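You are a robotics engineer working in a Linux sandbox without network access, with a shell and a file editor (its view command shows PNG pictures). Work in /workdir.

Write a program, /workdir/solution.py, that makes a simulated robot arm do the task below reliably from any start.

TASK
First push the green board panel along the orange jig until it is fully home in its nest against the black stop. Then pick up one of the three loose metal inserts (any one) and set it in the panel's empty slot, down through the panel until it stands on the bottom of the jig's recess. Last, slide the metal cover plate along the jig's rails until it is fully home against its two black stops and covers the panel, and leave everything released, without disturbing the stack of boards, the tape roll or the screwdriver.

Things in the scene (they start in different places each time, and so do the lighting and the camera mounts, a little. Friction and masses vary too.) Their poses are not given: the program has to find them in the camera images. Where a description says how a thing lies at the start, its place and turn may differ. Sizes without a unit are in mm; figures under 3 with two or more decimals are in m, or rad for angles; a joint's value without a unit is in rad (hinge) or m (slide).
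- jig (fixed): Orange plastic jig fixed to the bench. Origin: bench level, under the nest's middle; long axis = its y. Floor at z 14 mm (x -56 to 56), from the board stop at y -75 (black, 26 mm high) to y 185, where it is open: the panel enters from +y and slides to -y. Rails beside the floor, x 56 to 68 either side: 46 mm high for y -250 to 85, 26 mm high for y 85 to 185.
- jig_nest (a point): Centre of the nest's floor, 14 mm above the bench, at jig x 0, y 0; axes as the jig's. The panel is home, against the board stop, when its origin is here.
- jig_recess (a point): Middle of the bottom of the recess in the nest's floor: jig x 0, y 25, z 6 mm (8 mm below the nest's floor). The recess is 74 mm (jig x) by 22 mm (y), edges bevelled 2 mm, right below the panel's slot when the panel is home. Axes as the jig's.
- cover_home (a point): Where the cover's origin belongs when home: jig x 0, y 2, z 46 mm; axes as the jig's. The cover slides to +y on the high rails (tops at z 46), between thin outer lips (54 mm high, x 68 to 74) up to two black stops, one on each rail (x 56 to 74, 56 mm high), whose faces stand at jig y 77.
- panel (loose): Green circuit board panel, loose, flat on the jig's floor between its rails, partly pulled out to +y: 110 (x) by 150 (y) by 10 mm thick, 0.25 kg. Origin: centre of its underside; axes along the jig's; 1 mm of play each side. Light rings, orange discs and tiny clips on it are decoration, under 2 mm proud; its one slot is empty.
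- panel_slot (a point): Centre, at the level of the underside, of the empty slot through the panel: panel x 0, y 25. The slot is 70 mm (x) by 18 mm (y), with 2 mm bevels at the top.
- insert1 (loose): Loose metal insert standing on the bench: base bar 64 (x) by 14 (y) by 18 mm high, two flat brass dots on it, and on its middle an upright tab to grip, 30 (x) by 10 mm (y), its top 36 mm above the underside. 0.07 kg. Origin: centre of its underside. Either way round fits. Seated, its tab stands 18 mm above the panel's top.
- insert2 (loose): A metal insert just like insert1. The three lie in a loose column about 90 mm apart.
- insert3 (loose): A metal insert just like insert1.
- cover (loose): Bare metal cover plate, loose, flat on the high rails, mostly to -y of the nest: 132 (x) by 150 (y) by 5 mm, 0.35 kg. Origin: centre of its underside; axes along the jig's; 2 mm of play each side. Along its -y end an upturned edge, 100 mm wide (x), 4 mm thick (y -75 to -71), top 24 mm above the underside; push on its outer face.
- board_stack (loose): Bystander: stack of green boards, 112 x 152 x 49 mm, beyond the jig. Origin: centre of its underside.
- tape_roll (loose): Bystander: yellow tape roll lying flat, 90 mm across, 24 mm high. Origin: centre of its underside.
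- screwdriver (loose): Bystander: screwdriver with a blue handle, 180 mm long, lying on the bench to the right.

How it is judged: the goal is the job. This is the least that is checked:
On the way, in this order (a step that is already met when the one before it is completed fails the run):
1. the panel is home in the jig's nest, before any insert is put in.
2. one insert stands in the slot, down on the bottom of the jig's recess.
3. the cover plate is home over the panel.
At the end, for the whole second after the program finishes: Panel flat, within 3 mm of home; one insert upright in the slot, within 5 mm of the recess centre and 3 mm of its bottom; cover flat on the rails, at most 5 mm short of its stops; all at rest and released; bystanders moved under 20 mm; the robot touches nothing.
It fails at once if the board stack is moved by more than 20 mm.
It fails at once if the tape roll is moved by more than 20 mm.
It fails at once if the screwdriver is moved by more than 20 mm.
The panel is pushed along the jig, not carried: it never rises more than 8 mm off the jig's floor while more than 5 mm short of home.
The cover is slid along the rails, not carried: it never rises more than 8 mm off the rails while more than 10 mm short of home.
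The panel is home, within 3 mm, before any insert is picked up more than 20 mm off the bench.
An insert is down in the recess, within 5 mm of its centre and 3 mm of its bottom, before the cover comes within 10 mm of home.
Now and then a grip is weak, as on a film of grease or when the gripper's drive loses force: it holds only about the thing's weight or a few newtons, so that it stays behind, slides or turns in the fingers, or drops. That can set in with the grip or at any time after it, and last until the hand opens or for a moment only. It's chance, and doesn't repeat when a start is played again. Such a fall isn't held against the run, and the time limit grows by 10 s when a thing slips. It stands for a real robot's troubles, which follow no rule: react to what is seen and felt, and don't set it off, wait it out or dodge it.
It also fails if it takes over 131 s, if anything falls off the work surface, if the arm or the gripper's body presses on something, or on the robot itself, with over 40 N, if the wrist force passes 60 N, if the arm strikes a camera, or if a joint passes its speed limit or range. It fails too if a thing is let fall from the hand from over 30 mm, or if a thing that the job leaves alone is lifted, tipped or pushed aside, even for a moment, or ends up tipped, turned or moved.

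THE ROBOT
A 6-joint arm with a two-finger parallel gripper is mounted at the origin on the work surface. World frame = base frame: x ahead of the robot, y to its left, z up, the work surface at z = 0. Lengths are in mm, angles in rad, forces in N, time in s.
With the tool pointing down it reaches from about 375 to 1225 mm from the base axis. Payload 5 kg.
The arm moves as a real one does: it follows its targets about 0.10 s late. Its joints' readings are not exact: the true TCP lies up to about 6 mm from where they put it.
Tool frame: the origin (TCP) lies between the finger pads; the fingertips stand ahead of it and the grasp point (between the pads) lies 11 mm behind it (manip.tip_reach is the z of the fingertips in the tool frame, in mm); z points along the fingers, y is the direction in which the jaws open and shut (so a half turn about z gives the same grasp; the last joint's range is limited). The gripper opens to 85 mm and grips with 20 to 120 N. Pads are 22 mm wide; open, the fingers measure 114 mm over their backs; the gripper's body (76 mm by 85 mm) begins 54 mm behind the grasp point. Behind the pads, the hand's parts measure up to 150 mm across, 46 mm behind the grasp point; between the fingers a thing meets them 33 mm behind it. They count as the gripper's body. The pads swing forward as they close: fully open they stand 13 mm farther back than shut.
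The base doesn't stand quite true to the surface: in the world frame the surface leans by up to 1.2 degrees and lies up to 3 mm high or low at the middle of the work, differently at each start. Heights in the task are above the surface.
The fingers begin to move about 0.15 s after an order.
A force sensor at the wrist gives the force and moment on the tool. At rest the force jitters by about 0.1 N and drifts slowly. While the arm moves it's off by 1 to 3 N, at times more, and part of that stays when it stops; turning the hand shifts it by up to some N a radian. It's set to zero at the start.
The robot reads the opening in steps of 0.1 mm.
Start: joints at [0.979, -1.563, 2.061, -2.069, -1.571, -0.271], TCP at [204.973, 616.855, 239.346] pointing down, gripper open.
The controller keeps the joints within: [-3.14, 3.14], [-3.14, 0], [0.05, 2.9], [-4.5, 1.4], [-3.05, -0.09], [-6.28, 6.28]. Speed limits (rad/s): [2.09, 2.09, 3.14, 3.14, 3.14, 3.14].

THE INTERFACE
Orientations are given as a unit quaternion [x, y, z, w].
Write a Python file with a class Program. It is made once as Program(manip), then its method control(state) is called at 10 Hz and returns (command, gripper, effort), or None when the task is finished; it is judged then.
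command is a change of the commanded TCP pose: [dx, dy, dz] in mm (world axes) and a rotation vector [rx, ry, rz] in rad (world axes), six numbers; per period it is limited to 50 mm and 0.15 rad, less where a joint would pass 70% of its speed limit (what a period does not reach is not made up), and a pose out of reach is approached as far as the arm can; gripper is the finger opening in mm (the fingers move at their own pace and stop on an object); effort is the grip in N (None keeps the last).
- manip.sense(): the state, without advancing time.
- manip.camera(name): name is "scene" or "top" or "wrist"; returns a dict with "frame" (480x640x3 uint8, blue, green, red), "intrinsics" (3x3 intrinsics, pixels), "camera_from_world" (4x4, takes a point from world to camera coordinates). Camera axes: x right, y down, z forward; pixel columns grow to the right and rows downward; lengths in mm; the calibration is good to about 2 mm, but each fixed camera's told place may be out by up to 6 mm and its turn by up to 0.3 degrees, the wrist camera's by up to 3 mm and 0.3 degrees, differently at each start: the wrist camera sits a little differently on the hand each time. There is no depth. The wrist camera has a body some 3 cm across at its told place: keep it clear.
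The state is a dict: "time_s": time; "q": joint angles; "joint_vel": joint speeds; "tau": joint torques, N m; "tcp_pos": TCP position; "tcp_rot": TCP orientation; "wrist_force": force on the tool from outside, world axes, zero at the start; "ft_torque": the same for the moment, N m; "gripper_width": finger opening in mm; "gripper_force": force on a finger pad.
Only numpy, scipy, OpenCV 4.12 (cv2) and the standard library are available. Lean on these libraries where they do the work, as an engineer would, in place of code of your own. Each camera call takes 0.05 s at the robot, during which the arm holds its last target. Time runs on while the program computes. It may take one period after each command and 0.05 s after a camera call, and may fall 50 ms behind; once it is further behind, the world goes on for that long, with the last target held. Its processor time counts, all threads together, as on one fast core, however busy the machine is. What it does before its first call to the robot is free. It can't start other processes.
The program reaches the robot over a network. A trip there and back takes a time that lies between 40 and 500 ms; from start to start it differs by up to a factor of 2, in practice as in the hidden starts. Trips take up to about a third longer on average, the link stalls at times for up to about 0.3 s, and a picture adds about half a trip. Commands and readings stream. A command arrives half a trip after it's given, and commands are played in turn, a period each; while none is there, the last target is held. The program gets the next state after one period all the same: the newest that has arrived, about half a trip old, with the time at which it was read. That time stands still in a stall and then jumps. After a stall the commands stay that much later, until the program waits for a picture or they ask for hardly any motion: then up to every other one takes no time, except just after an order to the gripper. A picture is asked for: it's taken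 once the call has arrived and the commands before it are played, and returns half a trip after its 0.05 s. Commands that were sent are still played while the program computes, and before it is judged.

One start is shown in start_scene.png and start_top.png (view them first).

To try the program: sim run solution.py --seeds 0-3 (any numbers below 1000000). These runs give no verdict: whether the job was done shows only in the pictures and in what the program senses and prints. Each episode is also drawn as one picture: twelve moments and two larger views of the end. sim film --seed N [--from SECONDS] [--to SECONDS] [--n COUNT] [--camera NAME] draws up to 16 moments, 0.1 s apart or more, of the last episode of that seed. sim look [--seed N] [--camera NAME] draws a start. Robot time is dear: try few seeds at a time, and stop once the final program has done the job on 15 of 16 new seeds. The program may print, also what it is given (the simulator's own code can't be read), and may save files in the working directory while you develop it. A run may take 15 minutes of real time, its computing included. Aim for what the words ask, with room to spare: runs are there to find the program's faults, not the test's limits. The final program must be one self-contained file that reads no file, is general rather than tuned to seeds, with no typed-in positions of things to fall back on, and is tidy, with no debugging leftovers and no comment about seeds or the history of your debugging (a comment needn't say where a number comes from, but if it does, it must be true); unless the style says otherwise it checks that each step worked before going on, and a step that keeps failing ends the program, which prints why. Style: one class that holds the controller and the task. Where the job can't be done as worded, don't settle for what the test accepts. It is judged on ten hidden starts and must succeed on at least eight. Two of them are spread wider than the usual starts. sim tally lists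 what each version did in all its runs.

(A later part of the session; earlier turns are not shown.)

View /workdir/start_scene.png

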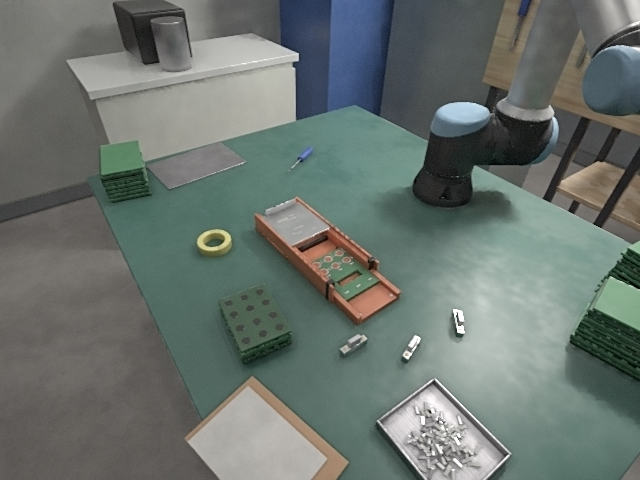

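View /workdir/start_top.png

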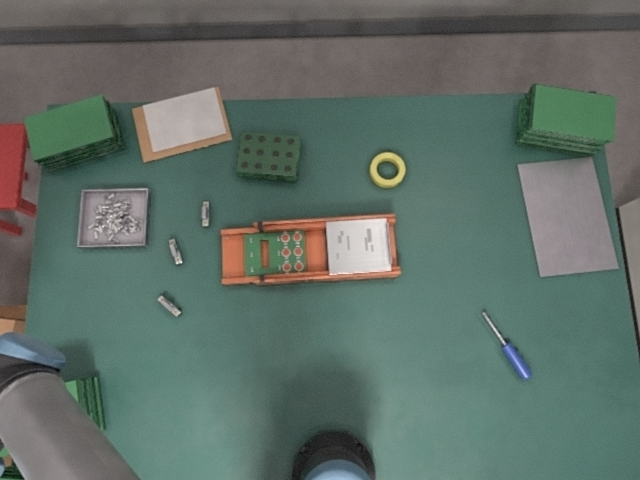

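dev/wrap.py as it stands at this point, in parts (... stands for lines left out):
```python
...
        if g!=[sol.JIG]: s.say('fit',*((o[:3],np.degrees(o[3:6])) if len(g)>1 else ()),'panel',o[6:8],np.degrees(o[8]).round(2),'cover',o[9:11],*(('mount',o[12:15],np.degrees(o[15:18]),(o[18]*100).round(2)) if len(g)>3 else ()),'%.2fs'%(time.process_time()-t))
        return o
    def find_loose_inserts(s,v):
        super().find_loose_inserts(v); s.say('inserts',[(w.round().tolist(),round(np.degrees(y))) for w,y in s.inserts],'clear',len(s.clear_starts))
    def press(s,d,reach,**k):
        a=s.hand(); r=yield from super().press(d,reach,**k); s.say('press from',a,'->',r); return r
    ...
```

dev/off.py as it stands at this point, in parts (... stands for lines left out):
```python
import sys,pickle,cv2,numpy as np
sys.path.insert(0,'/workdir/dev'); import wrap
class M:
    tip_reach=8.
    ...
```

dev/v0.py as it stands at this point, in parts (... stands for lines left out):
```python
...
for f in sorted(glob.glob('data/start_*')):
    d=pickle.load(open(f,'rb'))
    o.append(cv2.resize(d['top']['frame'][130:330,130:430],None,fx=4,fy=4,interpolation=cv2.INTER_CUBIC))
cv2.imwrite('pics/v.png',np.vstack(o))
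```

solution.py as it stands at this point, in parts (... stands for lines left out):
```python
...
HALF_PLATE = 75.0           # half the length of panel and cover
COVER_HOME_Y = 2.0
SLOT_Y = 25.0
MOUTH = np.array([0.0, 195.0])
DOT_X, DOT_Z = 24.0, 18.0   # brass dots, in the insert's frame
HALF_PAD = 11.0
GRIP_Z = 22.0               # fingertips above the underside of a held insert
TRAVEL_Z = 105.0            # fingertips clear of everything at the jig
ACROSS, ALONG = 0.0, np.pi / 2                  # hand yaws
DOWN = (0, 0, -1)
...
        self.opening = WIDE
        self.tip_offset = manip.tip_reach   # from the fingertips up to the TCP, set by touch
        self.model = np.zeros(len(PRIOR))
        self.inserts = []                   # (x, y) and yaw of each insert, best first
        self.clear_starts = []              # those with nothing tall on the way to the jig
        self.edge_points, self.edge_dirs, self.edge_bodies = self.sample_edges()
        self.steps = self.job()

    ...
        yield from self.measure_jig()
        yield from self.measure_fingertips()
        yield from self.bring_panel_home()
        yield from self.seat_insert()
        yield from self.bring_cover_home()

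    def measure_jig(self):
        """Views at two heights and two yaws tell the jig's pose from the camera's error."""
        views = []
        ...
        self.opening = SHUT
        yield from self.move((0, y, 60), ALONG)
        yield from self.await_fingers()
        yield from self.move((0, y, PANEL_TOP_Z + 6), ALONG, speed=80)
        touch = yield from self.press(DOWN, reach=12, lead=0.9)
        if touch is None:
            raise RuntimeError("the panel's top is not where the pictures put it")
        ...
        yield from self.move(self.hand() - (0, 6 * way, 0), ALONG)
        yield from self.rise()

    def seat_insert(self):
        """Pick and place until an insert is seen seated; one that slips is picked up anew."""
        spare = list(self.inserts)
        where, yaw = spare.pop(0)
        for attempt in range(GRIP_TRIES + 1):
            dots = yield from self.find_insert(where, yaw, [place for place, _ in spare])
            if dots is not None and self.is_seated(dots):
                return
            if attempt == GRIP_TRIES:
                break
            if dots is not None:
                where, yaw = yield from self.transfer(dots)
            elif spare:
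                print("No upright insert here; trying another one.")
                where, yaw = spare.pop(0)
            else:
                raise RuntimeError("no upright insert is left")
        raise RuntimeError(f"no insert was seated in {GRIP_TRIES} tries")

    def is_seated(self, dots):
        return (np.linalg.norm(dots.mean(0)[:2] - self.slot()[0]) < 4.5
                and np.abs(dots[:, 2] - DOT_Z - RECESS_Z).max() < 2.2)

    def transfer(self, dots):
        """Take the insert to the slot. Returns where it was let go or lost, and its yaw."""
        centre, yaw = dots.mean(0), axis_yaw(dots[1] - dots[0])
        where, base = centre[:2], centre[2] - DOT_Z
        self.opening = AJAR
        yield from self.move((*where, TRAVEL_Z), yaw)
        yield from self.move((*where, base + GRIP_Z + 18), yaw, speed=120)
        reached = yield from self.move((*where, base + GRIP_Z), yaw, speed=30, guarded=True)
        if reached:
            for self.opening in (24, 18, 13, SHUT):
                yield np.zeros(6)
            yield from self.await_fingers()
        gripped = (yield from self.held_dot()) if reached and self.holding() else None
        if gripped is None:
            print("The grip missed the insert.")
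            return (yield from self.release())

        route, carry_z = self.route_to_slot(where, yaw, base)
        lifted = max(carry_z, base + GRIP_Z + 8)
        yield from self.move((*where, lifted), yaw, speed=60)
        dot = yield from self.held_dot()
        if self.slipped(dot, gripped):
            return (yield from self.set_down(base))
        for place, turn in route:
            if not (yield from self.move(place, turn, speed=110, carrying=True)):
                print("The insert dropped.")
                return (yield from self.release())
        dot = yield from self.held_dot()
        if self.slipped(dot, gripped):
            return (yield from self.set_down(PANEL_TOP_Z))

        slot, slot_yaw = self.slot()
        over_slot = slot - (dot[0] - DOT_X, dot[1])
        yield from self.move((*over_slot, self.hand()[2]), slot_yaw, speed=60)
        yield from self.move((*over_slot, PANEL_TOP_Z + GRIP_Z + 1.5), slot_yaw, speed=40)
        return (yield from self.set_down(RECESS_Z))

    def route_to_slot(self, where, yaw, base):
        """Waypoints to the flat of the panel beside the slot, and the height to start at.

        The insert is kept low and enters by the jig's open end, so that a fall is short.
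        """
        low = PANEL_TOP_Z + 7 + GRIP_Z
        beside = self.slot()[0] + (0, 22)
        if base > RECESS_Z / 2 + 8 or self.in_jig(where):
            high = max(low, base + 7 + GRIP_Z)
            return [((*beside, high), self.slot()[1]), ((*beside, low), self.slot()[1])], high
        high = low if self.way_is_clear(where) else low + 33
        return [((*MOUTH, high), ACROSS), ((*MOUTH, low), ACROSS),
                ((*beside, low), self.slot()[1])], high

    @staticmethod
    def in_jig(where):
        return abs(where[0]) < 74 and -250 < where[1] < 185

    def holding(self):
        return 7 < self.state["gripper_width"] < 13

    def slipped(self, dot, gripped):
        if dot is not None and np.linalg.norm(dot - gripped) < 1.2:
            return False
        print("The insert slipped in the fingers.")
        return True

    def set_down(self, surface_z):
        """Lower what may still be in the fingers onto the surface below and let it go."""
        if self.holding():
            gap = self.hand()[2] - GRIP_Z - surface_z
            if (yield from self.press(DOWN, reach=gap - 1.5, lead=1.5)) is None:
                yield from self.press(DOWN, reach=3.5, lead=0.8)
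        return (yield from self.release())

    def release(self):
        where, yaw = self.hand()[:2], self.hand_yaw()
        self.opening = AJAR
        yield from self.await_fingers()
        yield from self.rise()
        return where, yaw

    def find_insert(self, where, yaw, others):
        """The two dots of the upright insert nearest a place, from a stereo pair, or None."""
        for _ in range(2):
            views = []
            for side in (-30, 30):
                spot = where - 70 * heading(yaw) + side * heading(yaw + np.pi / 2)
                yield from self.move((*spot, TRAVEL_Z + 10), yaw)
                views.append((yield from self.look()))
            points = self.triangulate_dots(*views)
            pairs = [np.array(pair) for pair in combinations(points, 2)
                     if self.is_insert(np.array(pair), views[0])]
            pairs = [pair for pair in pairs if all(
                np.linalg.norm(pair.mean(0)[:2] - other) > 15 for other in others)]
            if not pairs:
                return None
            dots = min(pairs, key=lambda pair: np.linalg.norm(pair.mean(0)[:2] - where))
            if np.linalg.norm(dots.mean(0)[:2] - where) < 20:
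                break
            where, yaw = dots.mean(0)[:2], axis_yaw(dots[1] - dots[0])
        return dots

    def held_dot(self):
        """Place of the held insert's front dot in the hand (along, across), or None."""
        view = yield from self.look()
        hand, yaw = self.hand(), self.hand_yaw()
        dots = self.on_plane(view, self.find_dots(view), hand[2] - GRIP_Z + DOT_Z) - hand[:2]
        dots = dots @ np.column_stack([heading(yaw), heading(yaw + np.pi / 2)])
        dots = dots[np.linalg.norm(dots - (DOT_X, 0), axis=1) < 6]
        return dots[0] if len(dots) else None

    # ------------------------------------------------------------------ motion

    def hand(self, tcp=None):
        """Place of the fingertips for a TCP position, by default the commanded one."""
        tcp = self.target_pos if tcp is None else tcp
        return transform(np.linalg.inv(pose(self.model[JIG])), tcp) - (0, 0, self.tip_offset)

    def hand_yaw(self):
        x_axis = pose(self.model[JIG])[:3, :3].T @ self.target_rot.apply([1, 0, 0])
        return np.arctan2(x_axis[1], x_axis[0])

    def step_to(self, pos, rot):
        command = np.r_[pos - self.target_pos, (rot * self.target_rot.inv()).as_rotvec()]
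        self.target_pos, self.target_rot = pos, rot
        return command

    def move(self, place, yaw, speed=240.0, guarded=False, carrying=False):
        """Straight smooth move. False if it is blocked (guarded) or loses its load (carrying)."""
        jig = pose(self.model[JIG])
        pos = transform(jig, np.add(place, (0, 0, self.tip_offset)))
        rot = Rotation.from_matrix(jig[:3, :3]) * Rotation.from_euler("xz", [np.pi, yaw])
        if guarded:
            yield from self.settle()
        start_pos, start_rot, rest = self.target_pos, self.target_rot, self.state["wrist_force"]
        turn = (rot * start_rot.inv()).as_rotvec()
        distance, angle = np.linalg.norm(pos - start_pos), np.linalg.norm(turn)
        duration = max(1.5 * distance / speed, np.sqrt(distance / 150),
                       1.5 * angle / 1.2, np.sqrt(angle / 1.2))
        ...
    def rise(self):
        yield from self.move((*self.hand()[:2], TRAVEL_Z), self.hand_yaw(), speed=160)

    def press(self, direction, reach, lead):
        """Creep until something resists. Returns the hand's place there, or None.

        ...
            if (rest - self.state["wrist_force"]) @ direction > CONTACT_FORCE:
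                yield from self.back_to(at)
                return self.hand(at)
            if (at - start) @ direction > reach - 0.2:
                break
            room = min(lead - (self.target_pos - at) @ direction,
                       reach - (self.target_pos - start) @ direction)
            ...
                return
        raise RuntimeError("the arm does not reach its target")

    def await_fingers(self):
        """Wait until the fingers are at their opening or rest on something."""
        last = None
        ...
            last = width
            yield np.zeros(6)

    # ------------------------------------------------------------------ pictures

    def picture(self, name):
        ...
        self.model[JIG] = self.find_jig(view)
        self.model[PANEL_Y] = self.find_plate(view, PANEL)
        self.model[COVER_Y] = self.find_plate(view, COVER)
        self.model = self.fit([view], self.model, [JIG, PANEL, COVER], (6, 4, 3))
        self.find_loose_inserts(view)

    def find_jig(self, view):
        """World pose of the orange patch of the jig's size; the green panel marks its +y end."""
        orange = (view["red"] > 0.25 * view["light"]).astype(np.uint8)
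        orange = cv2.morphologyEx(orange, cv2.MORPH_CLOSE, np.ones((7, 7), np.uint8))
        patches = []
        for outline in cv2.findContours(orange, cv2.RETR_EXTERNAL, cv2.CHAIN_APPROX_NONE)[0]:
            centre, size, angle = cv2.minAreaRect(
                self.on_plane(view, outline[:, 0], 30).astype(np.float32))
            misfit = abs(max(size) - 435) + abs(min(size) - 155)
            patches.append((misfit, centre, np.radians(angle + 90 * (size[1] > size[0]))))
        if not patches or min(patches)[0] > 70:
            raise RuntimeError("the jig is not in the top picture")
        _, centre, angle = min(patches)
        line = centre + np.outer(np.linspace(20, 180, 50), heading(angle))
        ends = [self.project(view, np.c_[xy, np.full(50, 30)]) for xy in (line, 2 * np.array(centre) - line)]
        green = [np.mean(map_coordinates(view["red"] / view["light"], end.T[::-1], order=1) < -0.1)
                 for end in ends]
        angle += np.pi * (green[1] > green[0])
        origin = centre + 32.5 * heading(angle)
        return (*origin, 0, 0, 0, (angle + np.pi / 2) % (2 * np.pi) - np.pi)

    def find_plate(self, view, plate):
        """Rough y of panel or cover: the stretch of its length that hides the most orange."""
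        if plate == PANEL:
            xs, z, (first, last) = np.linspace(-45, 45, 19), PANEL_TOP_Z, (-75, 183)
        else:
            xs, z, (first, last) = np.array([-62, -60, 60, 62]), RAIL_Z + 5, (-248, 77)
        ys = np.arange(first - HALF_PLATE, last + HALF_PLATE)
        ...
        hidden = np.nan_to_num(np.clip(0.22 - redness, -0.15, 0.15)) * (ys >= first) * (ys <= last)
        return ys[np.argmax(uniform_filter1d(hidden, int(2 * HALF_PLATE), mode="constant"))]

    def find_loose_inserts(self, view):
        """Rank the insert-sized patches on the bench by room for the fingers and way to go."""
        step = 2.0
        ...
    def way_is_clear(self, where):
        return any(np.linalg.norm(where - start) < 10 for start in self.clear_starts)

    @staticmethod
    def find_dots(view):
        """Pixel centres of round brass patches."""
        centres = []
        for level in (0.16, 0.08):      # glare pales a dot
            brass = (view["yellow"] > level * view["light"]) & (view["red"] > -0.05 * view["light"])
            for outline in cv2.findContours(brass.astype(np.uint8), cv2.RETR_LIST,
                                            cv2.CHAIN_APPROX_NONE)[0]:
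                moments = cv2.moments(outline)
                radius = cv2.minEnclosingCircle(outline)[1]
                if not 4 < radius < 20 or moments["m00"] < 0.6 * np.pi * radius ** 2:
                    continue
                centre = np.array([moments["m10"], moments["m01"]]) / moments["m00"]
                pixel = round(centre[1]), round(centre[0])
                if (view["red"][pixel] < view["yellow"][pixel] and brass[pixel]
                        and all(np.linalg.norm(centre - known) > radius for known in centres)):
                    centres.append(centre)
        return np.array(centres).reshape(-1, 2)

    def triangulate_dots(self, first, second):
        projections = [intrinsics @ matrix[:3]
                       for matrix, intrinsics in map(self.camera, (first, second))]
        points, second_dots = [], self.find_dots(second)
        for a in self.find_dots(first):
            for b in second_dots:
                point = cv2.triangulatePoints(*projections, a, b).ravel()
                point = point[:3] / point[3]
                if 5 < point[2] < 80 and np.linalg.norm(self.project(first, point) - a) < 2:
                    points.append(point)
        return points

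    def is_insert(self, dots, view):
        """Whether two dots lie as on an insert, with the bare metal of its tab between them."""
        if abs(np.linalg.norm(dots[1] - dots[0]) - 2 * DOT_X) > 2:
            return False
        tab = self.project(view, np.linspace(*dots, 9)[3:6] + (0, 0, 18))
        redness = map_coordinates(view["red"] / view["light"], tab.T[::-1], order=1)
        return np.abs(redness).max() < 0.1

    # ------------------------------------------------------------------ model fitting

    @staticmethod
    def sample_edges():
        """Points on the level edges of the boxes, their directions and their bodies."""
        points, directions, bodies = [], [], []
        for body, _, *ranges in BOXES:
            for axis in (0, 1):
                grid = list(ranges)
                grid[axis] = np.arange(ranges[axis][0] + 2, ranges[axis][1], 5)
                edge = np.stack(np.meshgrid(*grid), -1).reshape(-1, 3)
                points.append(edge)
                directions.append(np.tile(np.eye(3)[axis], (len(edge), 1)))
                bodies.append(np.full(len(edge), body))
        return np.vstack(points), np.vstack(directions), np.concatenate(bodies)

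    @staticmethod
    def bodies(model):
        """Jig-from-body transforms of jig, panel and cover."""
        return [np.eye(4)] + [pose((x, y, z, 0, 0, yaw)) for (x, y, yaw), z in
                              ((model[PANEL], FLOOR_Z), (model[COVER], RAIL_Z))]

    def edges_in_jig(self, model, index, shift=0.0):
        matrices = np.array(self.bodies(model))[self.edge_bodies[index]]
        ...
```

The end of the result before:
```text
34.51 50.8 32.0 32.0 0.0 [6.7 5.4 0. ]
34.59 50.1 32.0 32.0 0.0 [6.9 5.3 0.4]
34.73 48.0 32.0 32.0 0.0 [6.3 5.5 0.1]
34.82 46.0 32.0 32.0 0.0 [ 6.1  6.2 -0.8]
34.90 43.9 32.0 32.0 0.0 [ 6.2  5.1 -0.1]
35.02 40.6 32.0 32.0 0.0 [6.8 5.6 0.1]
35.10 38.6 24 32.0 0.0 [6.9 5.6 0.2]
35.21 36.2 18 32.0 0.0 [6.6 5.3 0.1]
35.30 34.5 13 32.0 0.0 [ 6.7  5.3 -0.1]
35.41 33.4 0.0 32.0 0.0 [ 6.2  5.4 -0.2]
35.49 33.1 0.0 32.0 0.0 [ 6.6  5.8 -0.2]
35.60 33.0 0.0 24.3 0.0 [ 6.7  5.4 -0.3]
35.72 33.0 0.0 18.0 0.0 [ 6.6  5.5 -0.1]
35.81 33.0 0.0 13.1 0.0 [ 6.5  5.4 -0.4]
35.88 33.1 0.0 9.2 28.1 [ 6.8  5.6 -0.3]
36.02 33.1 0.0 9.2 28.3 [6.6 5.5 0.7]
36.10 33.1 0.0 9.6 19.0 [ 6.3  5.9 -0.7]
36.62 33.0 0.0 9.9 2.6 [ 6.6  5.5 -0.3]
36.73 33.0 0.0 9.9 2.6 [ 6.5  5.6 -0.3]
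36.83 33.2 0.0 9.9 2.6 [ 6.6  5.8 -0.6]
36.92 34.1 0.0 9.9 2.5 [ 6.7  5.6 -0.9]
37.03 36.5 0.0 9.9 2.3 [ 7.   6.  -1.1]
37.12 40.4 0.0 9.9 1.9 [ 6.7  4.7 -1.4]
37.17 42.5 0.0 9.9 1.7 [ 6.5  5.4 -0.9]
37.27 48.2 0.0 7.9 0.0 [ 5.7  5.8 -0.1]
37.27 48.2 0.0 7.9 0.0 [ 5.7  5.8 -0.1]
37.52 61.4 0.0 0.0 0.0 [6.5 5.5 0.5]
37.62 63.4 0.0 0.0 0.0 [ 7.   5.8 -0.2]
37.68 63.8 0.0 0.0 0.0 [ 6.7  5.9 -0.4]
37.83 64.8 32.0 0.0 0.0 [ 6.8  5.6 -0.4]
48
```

```bash
cd /workdir; python3 - <<'E'
s=open('solution.py').read()
def rep(a,b):
    global s
    assert s.count(a)==1,(s.count(a),a); s=s.replace(a,b)
def sect(a,b,new):
    global s
    i=s.index(a); j=s.index(b,i); s=s[:i]+new+s[j:]
rep("MOUTH = np.array([0.0, 195.0])","MOUTH = np.array([0.0, 210.0])      # in front of the jig's open end")
rep("TRAVEL_Z = 105.0","LOW_CARRY_Z, HIGH_CARRY_Z = 60.0, 84.0          # fingertips, on a clear way and over clutter\nTRAVEL_Z = 105.0")
rep("""        self.inserts = []                   # (x, y) and yaw of each insert, best first
        self.clear_starts = []              # those with nothing tall on the way to the jig
""","""        self.inserts = []                   # (x, y), yaw and carrying height, best first
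""")
rep("PANEL_TOP_Z + 6), ALONG, speed=80)","PANEL_TOP_Z + 8), ALONG, speed=80)")
rep("reach=12, lead=0.9","reach=13, lead=0.9")
rep("[JIG, PANEL, COVER], (6, 4, 3)","[JIG, PANEL_Y, COVER_Y], (6, 4, 3)")
rep("""        yield from self.seat_insert()
""","""        yield from self.seat_insert()
        if not self.panel_is_home():
            yield from self.bring_panel_home()
""")
sect("    def seat_insert(self):","    # ------------------------------------------------------------------ motion",'''    def seat_insert(self):
        """Pick and place until an insert is seen seated.

        One that slips is picked up again from where it lands; if it has fallen over, it is
        kept out of the way and another is taken.
        """
        (source, yaw, carry_z), *spare = self.inserts
        where = picked = source
        for attempt in range(GRIP_TRIES + 1):
            others = [place for place, _, _ in spare]
            dots = yield from self.find_insert(where, yaw, others)
            if dots is None and np.linalg.norm(where - picked) > 60:
                dots = yield from self.find_insert(picked, yaw, others)
            if dots is not None and self.is_seated(dots):
                return
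            if attempt == GRIP_TRIES:
                break
            if dots is not None:
                picked = dots.mean(0)[:2]
                moved = np.linalg.norm(picked - source) > 20
                if (yield from self.grip_insert(dots, careful=moved)):
                    yield from self.place_insert(carry_z)
                where, yaw = yield from self.release()
                continue
            if attempt:
                yield from self.clear_panel(source)
            if not spare:
                raise RuntimeError("no upright insert is left")
            print("No upright insert here; taking another one.")
            (source, yaw, _), carry_z = spare.pop(0), HIGH_CARRY_Z
            where = picked = source
        raise RuntimeError(f"no insert was seated in {GRIP_TRIES} tries")

    def is_seated(self, dots):
        return (np.linalg.norm(dots.mean(0)[:2] - self.slot()[0]) < 4.5
                and np.abs(dots[:, 2] - DOT_Z - RECESS_Z).max() < 2.2)

    def grip_insert(self, dots, careful):
        """Take an insert by its tab; a fallen one may lean, so the fingers feel their way."""
        where, z = dots.mean(0)[:2], dots[:, 2].mean() - DOT_Z + GRIP_Z
        yaw = axis_yaw(dots[1] - dots[0])
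        self.opening = AJAR + 12 * careful
        yield from self.move((*where, TRAVEL_Z), yaw)
        yield from self.move((*where, z + 16), yaw, speed=120)
        if careful:
            yield from self.press(DOWN, reach=16, lead=1.5)
        else:
            yield from self.move((*where, z), yaw, speed=30)
        for _ in range(TRIES):
            yield from self.close_fingers(TAB_WIDTH)
            if self.firm_grip():
                return True
            print("The grip is weak or empty.")
            self.opening = AJAR
            yield from self.await_fingers()
        return False

    def place_insert(self, carry_z):
        """Carry the insert in by the jig's open end, check it in the hand and lower it."""
        (slot, yaw), where = self.slot(), self.hand()[:2]
        beside = slot + (0, 22)
        route = [((*where, carry_z), self.hand_yaw())]
        route += [] if self.in_jig(where) else [((*MOUTH, carry_z), yaw)]
        route += [((*beside, carry_z), yaw), ((*beside, LOW_CARRY_Z), yaw)]
        for place, turn in route:
            if not (yield from self.move(place, turn, speed=110, carrying=True)):
                print("The insert was lost.")
                return
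        offset = self.offset_in_hand((yield from self.look()))
        if np.linalg.norm(offset) > 2 or not self.firm_grip():
            print("The insert is slipping in the fingers.")
            yield from self.set_down(PANEL_TOP_Z + GRIP_Z)
            return
        over_slot = slot - offset
        yield from self.move((*over_slot, LOW_CARRY_Z), yaw, speed=60)
        yield from self.move((*over_slot, PANEL_TOP_Z + GRIP_Z + 1.5), yaw, speed=40)
        yield from self.set_down(RECESS_Z + GRIP_Z)

    def offset_in_hand(self, view):
        """How far the held insert's front dot is from its place; zero if glare hides it."""
        hand = self.hand()
        dots = self.on_plane(view, self.find_dots(view), hand[2] - GRIP_Z + DOT_Z)
        offsets = dots - hand[:2] - DOT_X * heading(self.hand_yaw())
        near = [offset for offset in offsets if np.linalg.norm(offset) < 20]
        return min(near, key=np.linalg.norm, default=np.zeros(2))

    def holding(self):
        return self.state["gripper_width"] > TAB_WIDTH - 3

    def firm_grip(self):
        return self.holding() and self.state["gripper_force"] > GRIP_FORCE / 2

    def set_down(self, z):
        """Lower the load until it stands, which is expected with the fingertips at z."""
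        reach = self.hand()[2] - z - 1.5
        if (yield from self.press(DOWN, reach, lead=1.5, carrying=True)) is None:
            yield from self.press(DOWN, reach=3.5, lead=0.8, carrying=True)

    def release(self):
        """Let go and rise. Returns where that was, and the hand's yaw."""
        where, yaw = self.hand()[:2], self.hand_yaw()
        self.opening = max(AJAR, self.state["gripper_width"] + 12)
        yield from self.await_fingers()
        yield from self.rise()
        return where, yaw

    def find_insert(self, where, yaw, others):
        """The two dots of the upright insert nearest a place, or None.

        Views from farther aside are added if the first two do not show it.
        """
        self.opening = WIDE
        views = []
        for side in (-30, 30, 85, -85):
            spot = where - 70 * heading(yaw) + side * heading(yaw + np.pi / 2)
            yield from self.move((*spot, TRAVEL_Z + 10), yaw)
            views.append((yield from self.look()))
            found = [np.array(pair) for earlier in reversed(views[:-1])
                     for pair in combinations(self.triangulate_dots(earlier, views[-1]), 2)]
            found = [dots for dots in found if self.is_insert(dots, views[-1]) and all(
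                np.linalg.norm(dots.mean(0)[:2] - other) > 15 for other in others)]
            if found:
                if np.linalg.norm(where - self.slot()[0]) < 30:
                    self.model = self.fit(views, self.model, [PANEL], (10, 5, 3))
                return min(found, key=lambda dots: np.linalg.norm(dots.mean(0)[:2] - where))
        return None

    def clear_panel(self, free_place):
        """Take away an insert that lies on the panel near the slot."""
        for attempt in range(TRIES):
            self.opening = WIDE
            yield from self.move((-70, 40, TRAVEL_Z), ACROSS)
            lying = self.find_lying_insert((yield from self.look()))
            if lying is None:
                return
            if attempt == TRIES - 1:
                break
            where, yaw, width = lying
            print("Taking a fallen insert off the panel.")
            self.opening = width + 18
            yield from self.move((*where, TRAVEL_Z), yaw)
            yield from self.move((*where, PANEL_TOP_Z + 22), yaw, speed=120)
            yield from self.press(DOWN, reach=17, lead=1.5)
            yield from self.close_fingers(width)
            z = self.hand()[2] - PANEL_TOP_Z
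            for place in ((*where, HIGH_CARRY_Z), (*MOUTH, HIGH_CARRY_Z),
                          (*free_place, HIGH_CARRY_Z), (*free_place, z + 20)):
                if not (yield from self.move(place, yaw, speed=160, carrying=True)):
                    break
            yield from self.set_down(z)
            yield from self.release()
        raise RuntimeError("a fallen insert blocks the slot")

    @staticmethod
    def in_jig(where):
        return abs(where[0]) < 74 and -250 < where[1] < 185

''')
rep("HALF_PAD = 11.0\n","TAB_WIDTH = 10.0\nHALF_PAD = 11.0\n")
rep("def press(self, direction, reach, lead):","def press(self, direction, reach, lead, carrying=False):")
rep("""            if (at - start) @ direction > reach - 0.2:
""","""            if (at - start) @ direction > reach - 0.2 or (carrying and not self.holding()):
""")
sect("    def await_fingers(self):","    # ------------------------------------------------------------------ pictures",'''    def close_fingers(self, width):
        """Close gently on a thing of about this width."""
        for opening in np.arange(self.opening, width, -6)[1:]:
            self.opening = opening
            yield np.zeros(6)
        self.opening = SHUT
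        yield from self.await_fingers()

    def await_fingers(self):
        """Wait until the fingers are at their opening or rest on something."""
        pressing = 0
        for _ in range(20):
            pressing += self.opening == SHUT and self.state["gripper_force"] > 1
            if abs(self.state["gripper_width"] - self.opening) < 1.5 or pressing > 3:
                return
            yield np.zeros(6)

''')
sect("    def find_jig(self, view):","    def find_plate(",'''    def find_jig(self, view):
        """World pose of the orange patch of the jig's size; the green panel marks its +y end."""
        redness = view["red"] / view["light"]
        patches = []
        for level in (0.1, 0.14, 0.19, 0.25):
            orange = cv2.morphologyEx((redness > level).astype(np.uint8), cv2.MORPH_CLOSE,
                                      np.ones((7, 7), np.uint8))
            for outline in cv2.findContours(orange, cv2.RETR_EXTERNAL, cv2.CHAIN_APPROX_NONE)[0]:
                centre, size, angle = cv2.minAreaRect(
                    self.on_plane(view, outline[:, 0], 30).astype(np.float32))
                misfit = abs(max(size) - 435) + abs(min(size) - 155)
                patches.append((misfit, centre, np.radians(angle + 90 * (size[1] > size[0]))))
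        if not patches or min(patches)[0] > 70:
            raise RuntimeError("the jig is not in the top picture")
        _, centre, angle = min(patches)

        def greenness(direction):
            line = centre + np.outer(np.linspace(20, 180, 50), heading(direction))
            pixels = self.project(view, np.c_[line, np.full(len(line), PANEL_TOP_Z)])
            return np.mean(map_coordinates(redness, pixels.T[::-1], order=1) < -0.06)

        angle = max((angle, angle + np.pi), key=greenness)
        origin = centre + (250 - 185) / 2 * heading(angle)
        return (*origin, 0, 0, 0, (angle + np.pi / 2) % (2 * np.pi) - np.pi)

''')
sect("    def find_loose_inserts(self, view):","    @staticmethod\n    def find_dots",'''    @staticmethod
    def patches(mask, x, y, min_area):
        """Centre, yaw, length and width of the patches of a mask on a grid of mm."""
        labels = cv2.connectedComponents(mask.astype(np.uint8))[1]
        areas = np.bincount(labels.ravel()) * (x[0, 1] - x[0, 0]) ** 2
        for label in 1 + np.flatnonzero(areas[1:] > min_area):
            points = np.c_[x[labels == label], y[labels == label]]
            spread, axes = np.linalg.eigh(np.cov(points.T))
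            yield points.mean(0), axis_yaw(axes[:, 1]), *np.sqrt(12 * spread[::-1])

    def find_loose_inserts(self, view):
        """Rank the insert-sized patches on the bench by room for the fingers and way to go."""
        step = 2.0
        xs, ys = np.arange(-450, 450, step), np.arange(-50, 650, step)
        x, y = np.meshgrid(xs, ys)
        red, yellow, light = (np.nan_to_num(self.sample(view, view[name], xs, ys, DOT_Z + 4))
                              for name in ("red", "yellow", "light"))
        # Metal is less green than the bench: 1 is about that difference.
        metal = cv2.morphologyEx(red, cv2.MORPH_TOPHAT, np.ones((21, 21))) / abs(np.median(red))
        found = []
        for level in (0.5, 0.65, 0.8, 0.95, 0.35):
            for where, yaw, length, width in self.patches(metal > level, x, y, 450):
                if (50 < length < 80 and 8 < width < 27 and not self.in_jig(where)
                        and all(np.linalg.norm(where - known) > 20 for known, _ in found)):
                    found.append((where, yaw))
        if not found:
            raise RuntimeError("no insert is in the top picture")

        coloured = np.abs(yellow - np.median(yellow)) > 0.12 * light
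        clutter = cv2.morphologyEx((coloured | (metal > 0.6)).astype(np.uint8), cv2.MORPH_OPEN,
                                   np.ones((3, 3)))
        clutter = np.where((np.abs(x) < 90) & (y < 200), y < 100, clutter > 0)
        ranked = []
        for where, yaw in found:
            along, across = heading(yaw), heading(yaw + np.pi / 2)
            relative = np.dstack([x, y]) - where
            itself = (np.abs(relative @ along) < 42) & (np.abs(relative @ across) < 17)
            free = step * cv2.distanceTransform((itself | ~clutter).astype(np.uint8),
                                                cv2.DIST_L2, 3)
            fingers, way = (
                map_coordinates(free, (np.array(points) - (xs[0], ys[0])).T[::-1] / step,
                                order=1, mode="nearest").min()
                for points in ([where - 22 * across, where + 22 * across],
                               np.linspace(where, MOUTH, 30)))
            viewpoint = transform(pose(self.model[JIG]), (*(where - 70 * along), 0))
            cramped = max(0, 420 - np.linalg.norm(viewpoint[:2]))
            merit = (8 * min(fingers, 35) + 60 * (way > 40) - 2 * cramped
                     - 0.5 * np.linalg.norm(where - MOUTH))
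            ranked.append((merit, (where, yaw, LOW_CARRY_Z if way > 40 else HIGH_CARRY_Z)))
        self.inserts = [insert for _, insert in sorted(ranked, key=lambda item: -item[0])]

    def find_lying_insert(self, view):
        """Centre, yaw and width of a piece of metal on the panel near the slot, or None."""
        xs, ys = np.arange(-52.0, 53), np.arange(-15.0, HALF_PLATE)
        redness = self.sample(view, view["red"] / view["light"], xs, ys, PANEL_TOP_Z + 10)
        metal = cv2.morphologyEx((np.abs(redness) < 0.07).astype(np.uint8), cv2.MORPH_OPEN,
                                 np.ones((7, 7)))
        for where, yaw, _, width in self.patches(metal, *np.meshgrid(xs, ys), 450):
            return where, yaw, width + 4
        return None

''')
rep('''        tab = self.project(view''','''        if self.in_jig(dots.mean(0)):
            return True
        tab = self.project(view''')
rep('"""Whether two dots lie as on an insert, with the bare metal of its tab between them."""','"""Whether two dots are one insert\'s: among neighbours, its tab must be between them."""')
open('solution.py','w').write(s)
w=open('dev/wrap.py').read()
w=w.replace("[(w.round().tolist(),round(np.degrees(y))) for w,y in s.inserts],'clear',len(s.clear_starts))","[(w.round().tolist(),round(np.degrees(y)),z) for w,y,z in s.inserts])")
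i=w.index("    def held_dot"); w=w[:i]+"""    def offset_in_hand(s,v):
        r=super().offset_in_hand(v); s.say('held',r,round(s.state['gripper_width'],1),round(s.state['gripper_force'],1)); return r
"""
open('dev/wrap.py','w').write(w)
E
cat > dev/tops.py <<'E'
import sys,pickle,cv2,numpy as np,glob
sys.path.insert(0,'/workdir/dev'); import wrap
sol=wrap.sol
class M:
    tip_reach=8.
    def camera(s,n): return s.v
ref=pickle.load(open('data/run_7676.pkl','rb'))['pics'][0]
V=[(f,pickle.load(open(f,'rb'))['pics'][0]) for f in sorted(glob.glob('data/run_*'))] if sys.argv[1]=='runs' else [(f,dict(ref,frame=cv2.imread(f))) for f in sorted(glob.glob('looks/*'))]
o=[]
for f,v in V:
    m=M(); m.v=v; p=wrap.Program(m); p.say=lambda *a:0; im=v['frame'].copy()
    try:
        p.survey_bench(); v=p.picture('top')
        print(f,p.model[:2],np.degrees(p.model[5]).round(),p.model[[7,10]],len(p.inserts),p.inserts[0][0],p.inserts[0][2])
        for k,(w,y,z) in enumerate(p.inserts):
            a=p.project(v,np.array([[*(w+s*32*sol.heading(y)),20] for s in(-1,1)])); cv2.line(im,*map(tuple,a.round().astype(int)),(0,0,255) if k==0 else (255,0,0),1)
        for yy,z in((p.model[7],24),(p.model[10],51)):
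            cv2.polylines(im,[p.project(v,np.array([[-55,yy-75,z],[55,yy-75,z],[55,yy+75,z],[-55,yy+75,z]])).round().astype(np.int32)],True,(0,255,255))
    except RuntimeError as e: print(f,e)
    im=im[110:350,90:470]; cv2.putText(im,f[-9:-4],(2,235),0,.5,(255,255,255)); o.append(im)
while len(o)%5:o.append(o[0]*0)
R=[np.hstack(o[i:i+5]) for i in range(0,len(o),5)]
cv2.imwrite('pics/v.png',np.vstack(R[:5]))
if R[5:]: cv2.imwrite('pics/v1.png',np.vstack(R[5:]))
E
export OMP_NUM_THREADS=1; python3 dev/tops.py runs; python3 dev/tops.py looks
```

View /workdir/pics/v.png

View /workdir/pics/v1.png

```text
Traceback (most recent call last):
  File "/workdir/dev/tops.py", line 13, in <module>
    p.survey_bench(); v=p.picture('top')
    ~~~~~~~~~~~~~~^^
  File "/workdir/solution.py", line 479, in survey_bench
    view = self.picture("top")
  File "/workdir/dev/wrap.py", line 18, in picture
    v=super().picture(n); s.pics.append({**{k:v[k] for k in('frame','intrinsics','camera_from_world','wrist')},'name':'%.1f'%s.state['time_s'],'model':s.model.copy()}); return v
                                                                                                                             ~~~~~~~^^^^^^^^^^
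TypeError: 'NoneType' object is not subscriptable
Traceback (most recent call last):
  File "/workdir/dev/tops.py", line 13, in <module>
    p.survey_bench(); v=p.picture('top')
    ~~~~~~~~~~~~~~^^
  File "/workdir/solution.py", line 479, in survey_bench
    view = self.picture("top")
  File "/workdir/dev/wrap.py", line 18, in picture
    v=super().picture(n); s.pics.append({**{k:v[k] for k in('frame','intrinsics','camera_from_world','wrist')},'name':'%.1f'%s.state['time_s'],'model':s.model.copy()}); return v
                                                                                                                             ~~~~~~~^^^^^^^^^^
TypeError: 'NoneType' object is not subscriptable
```

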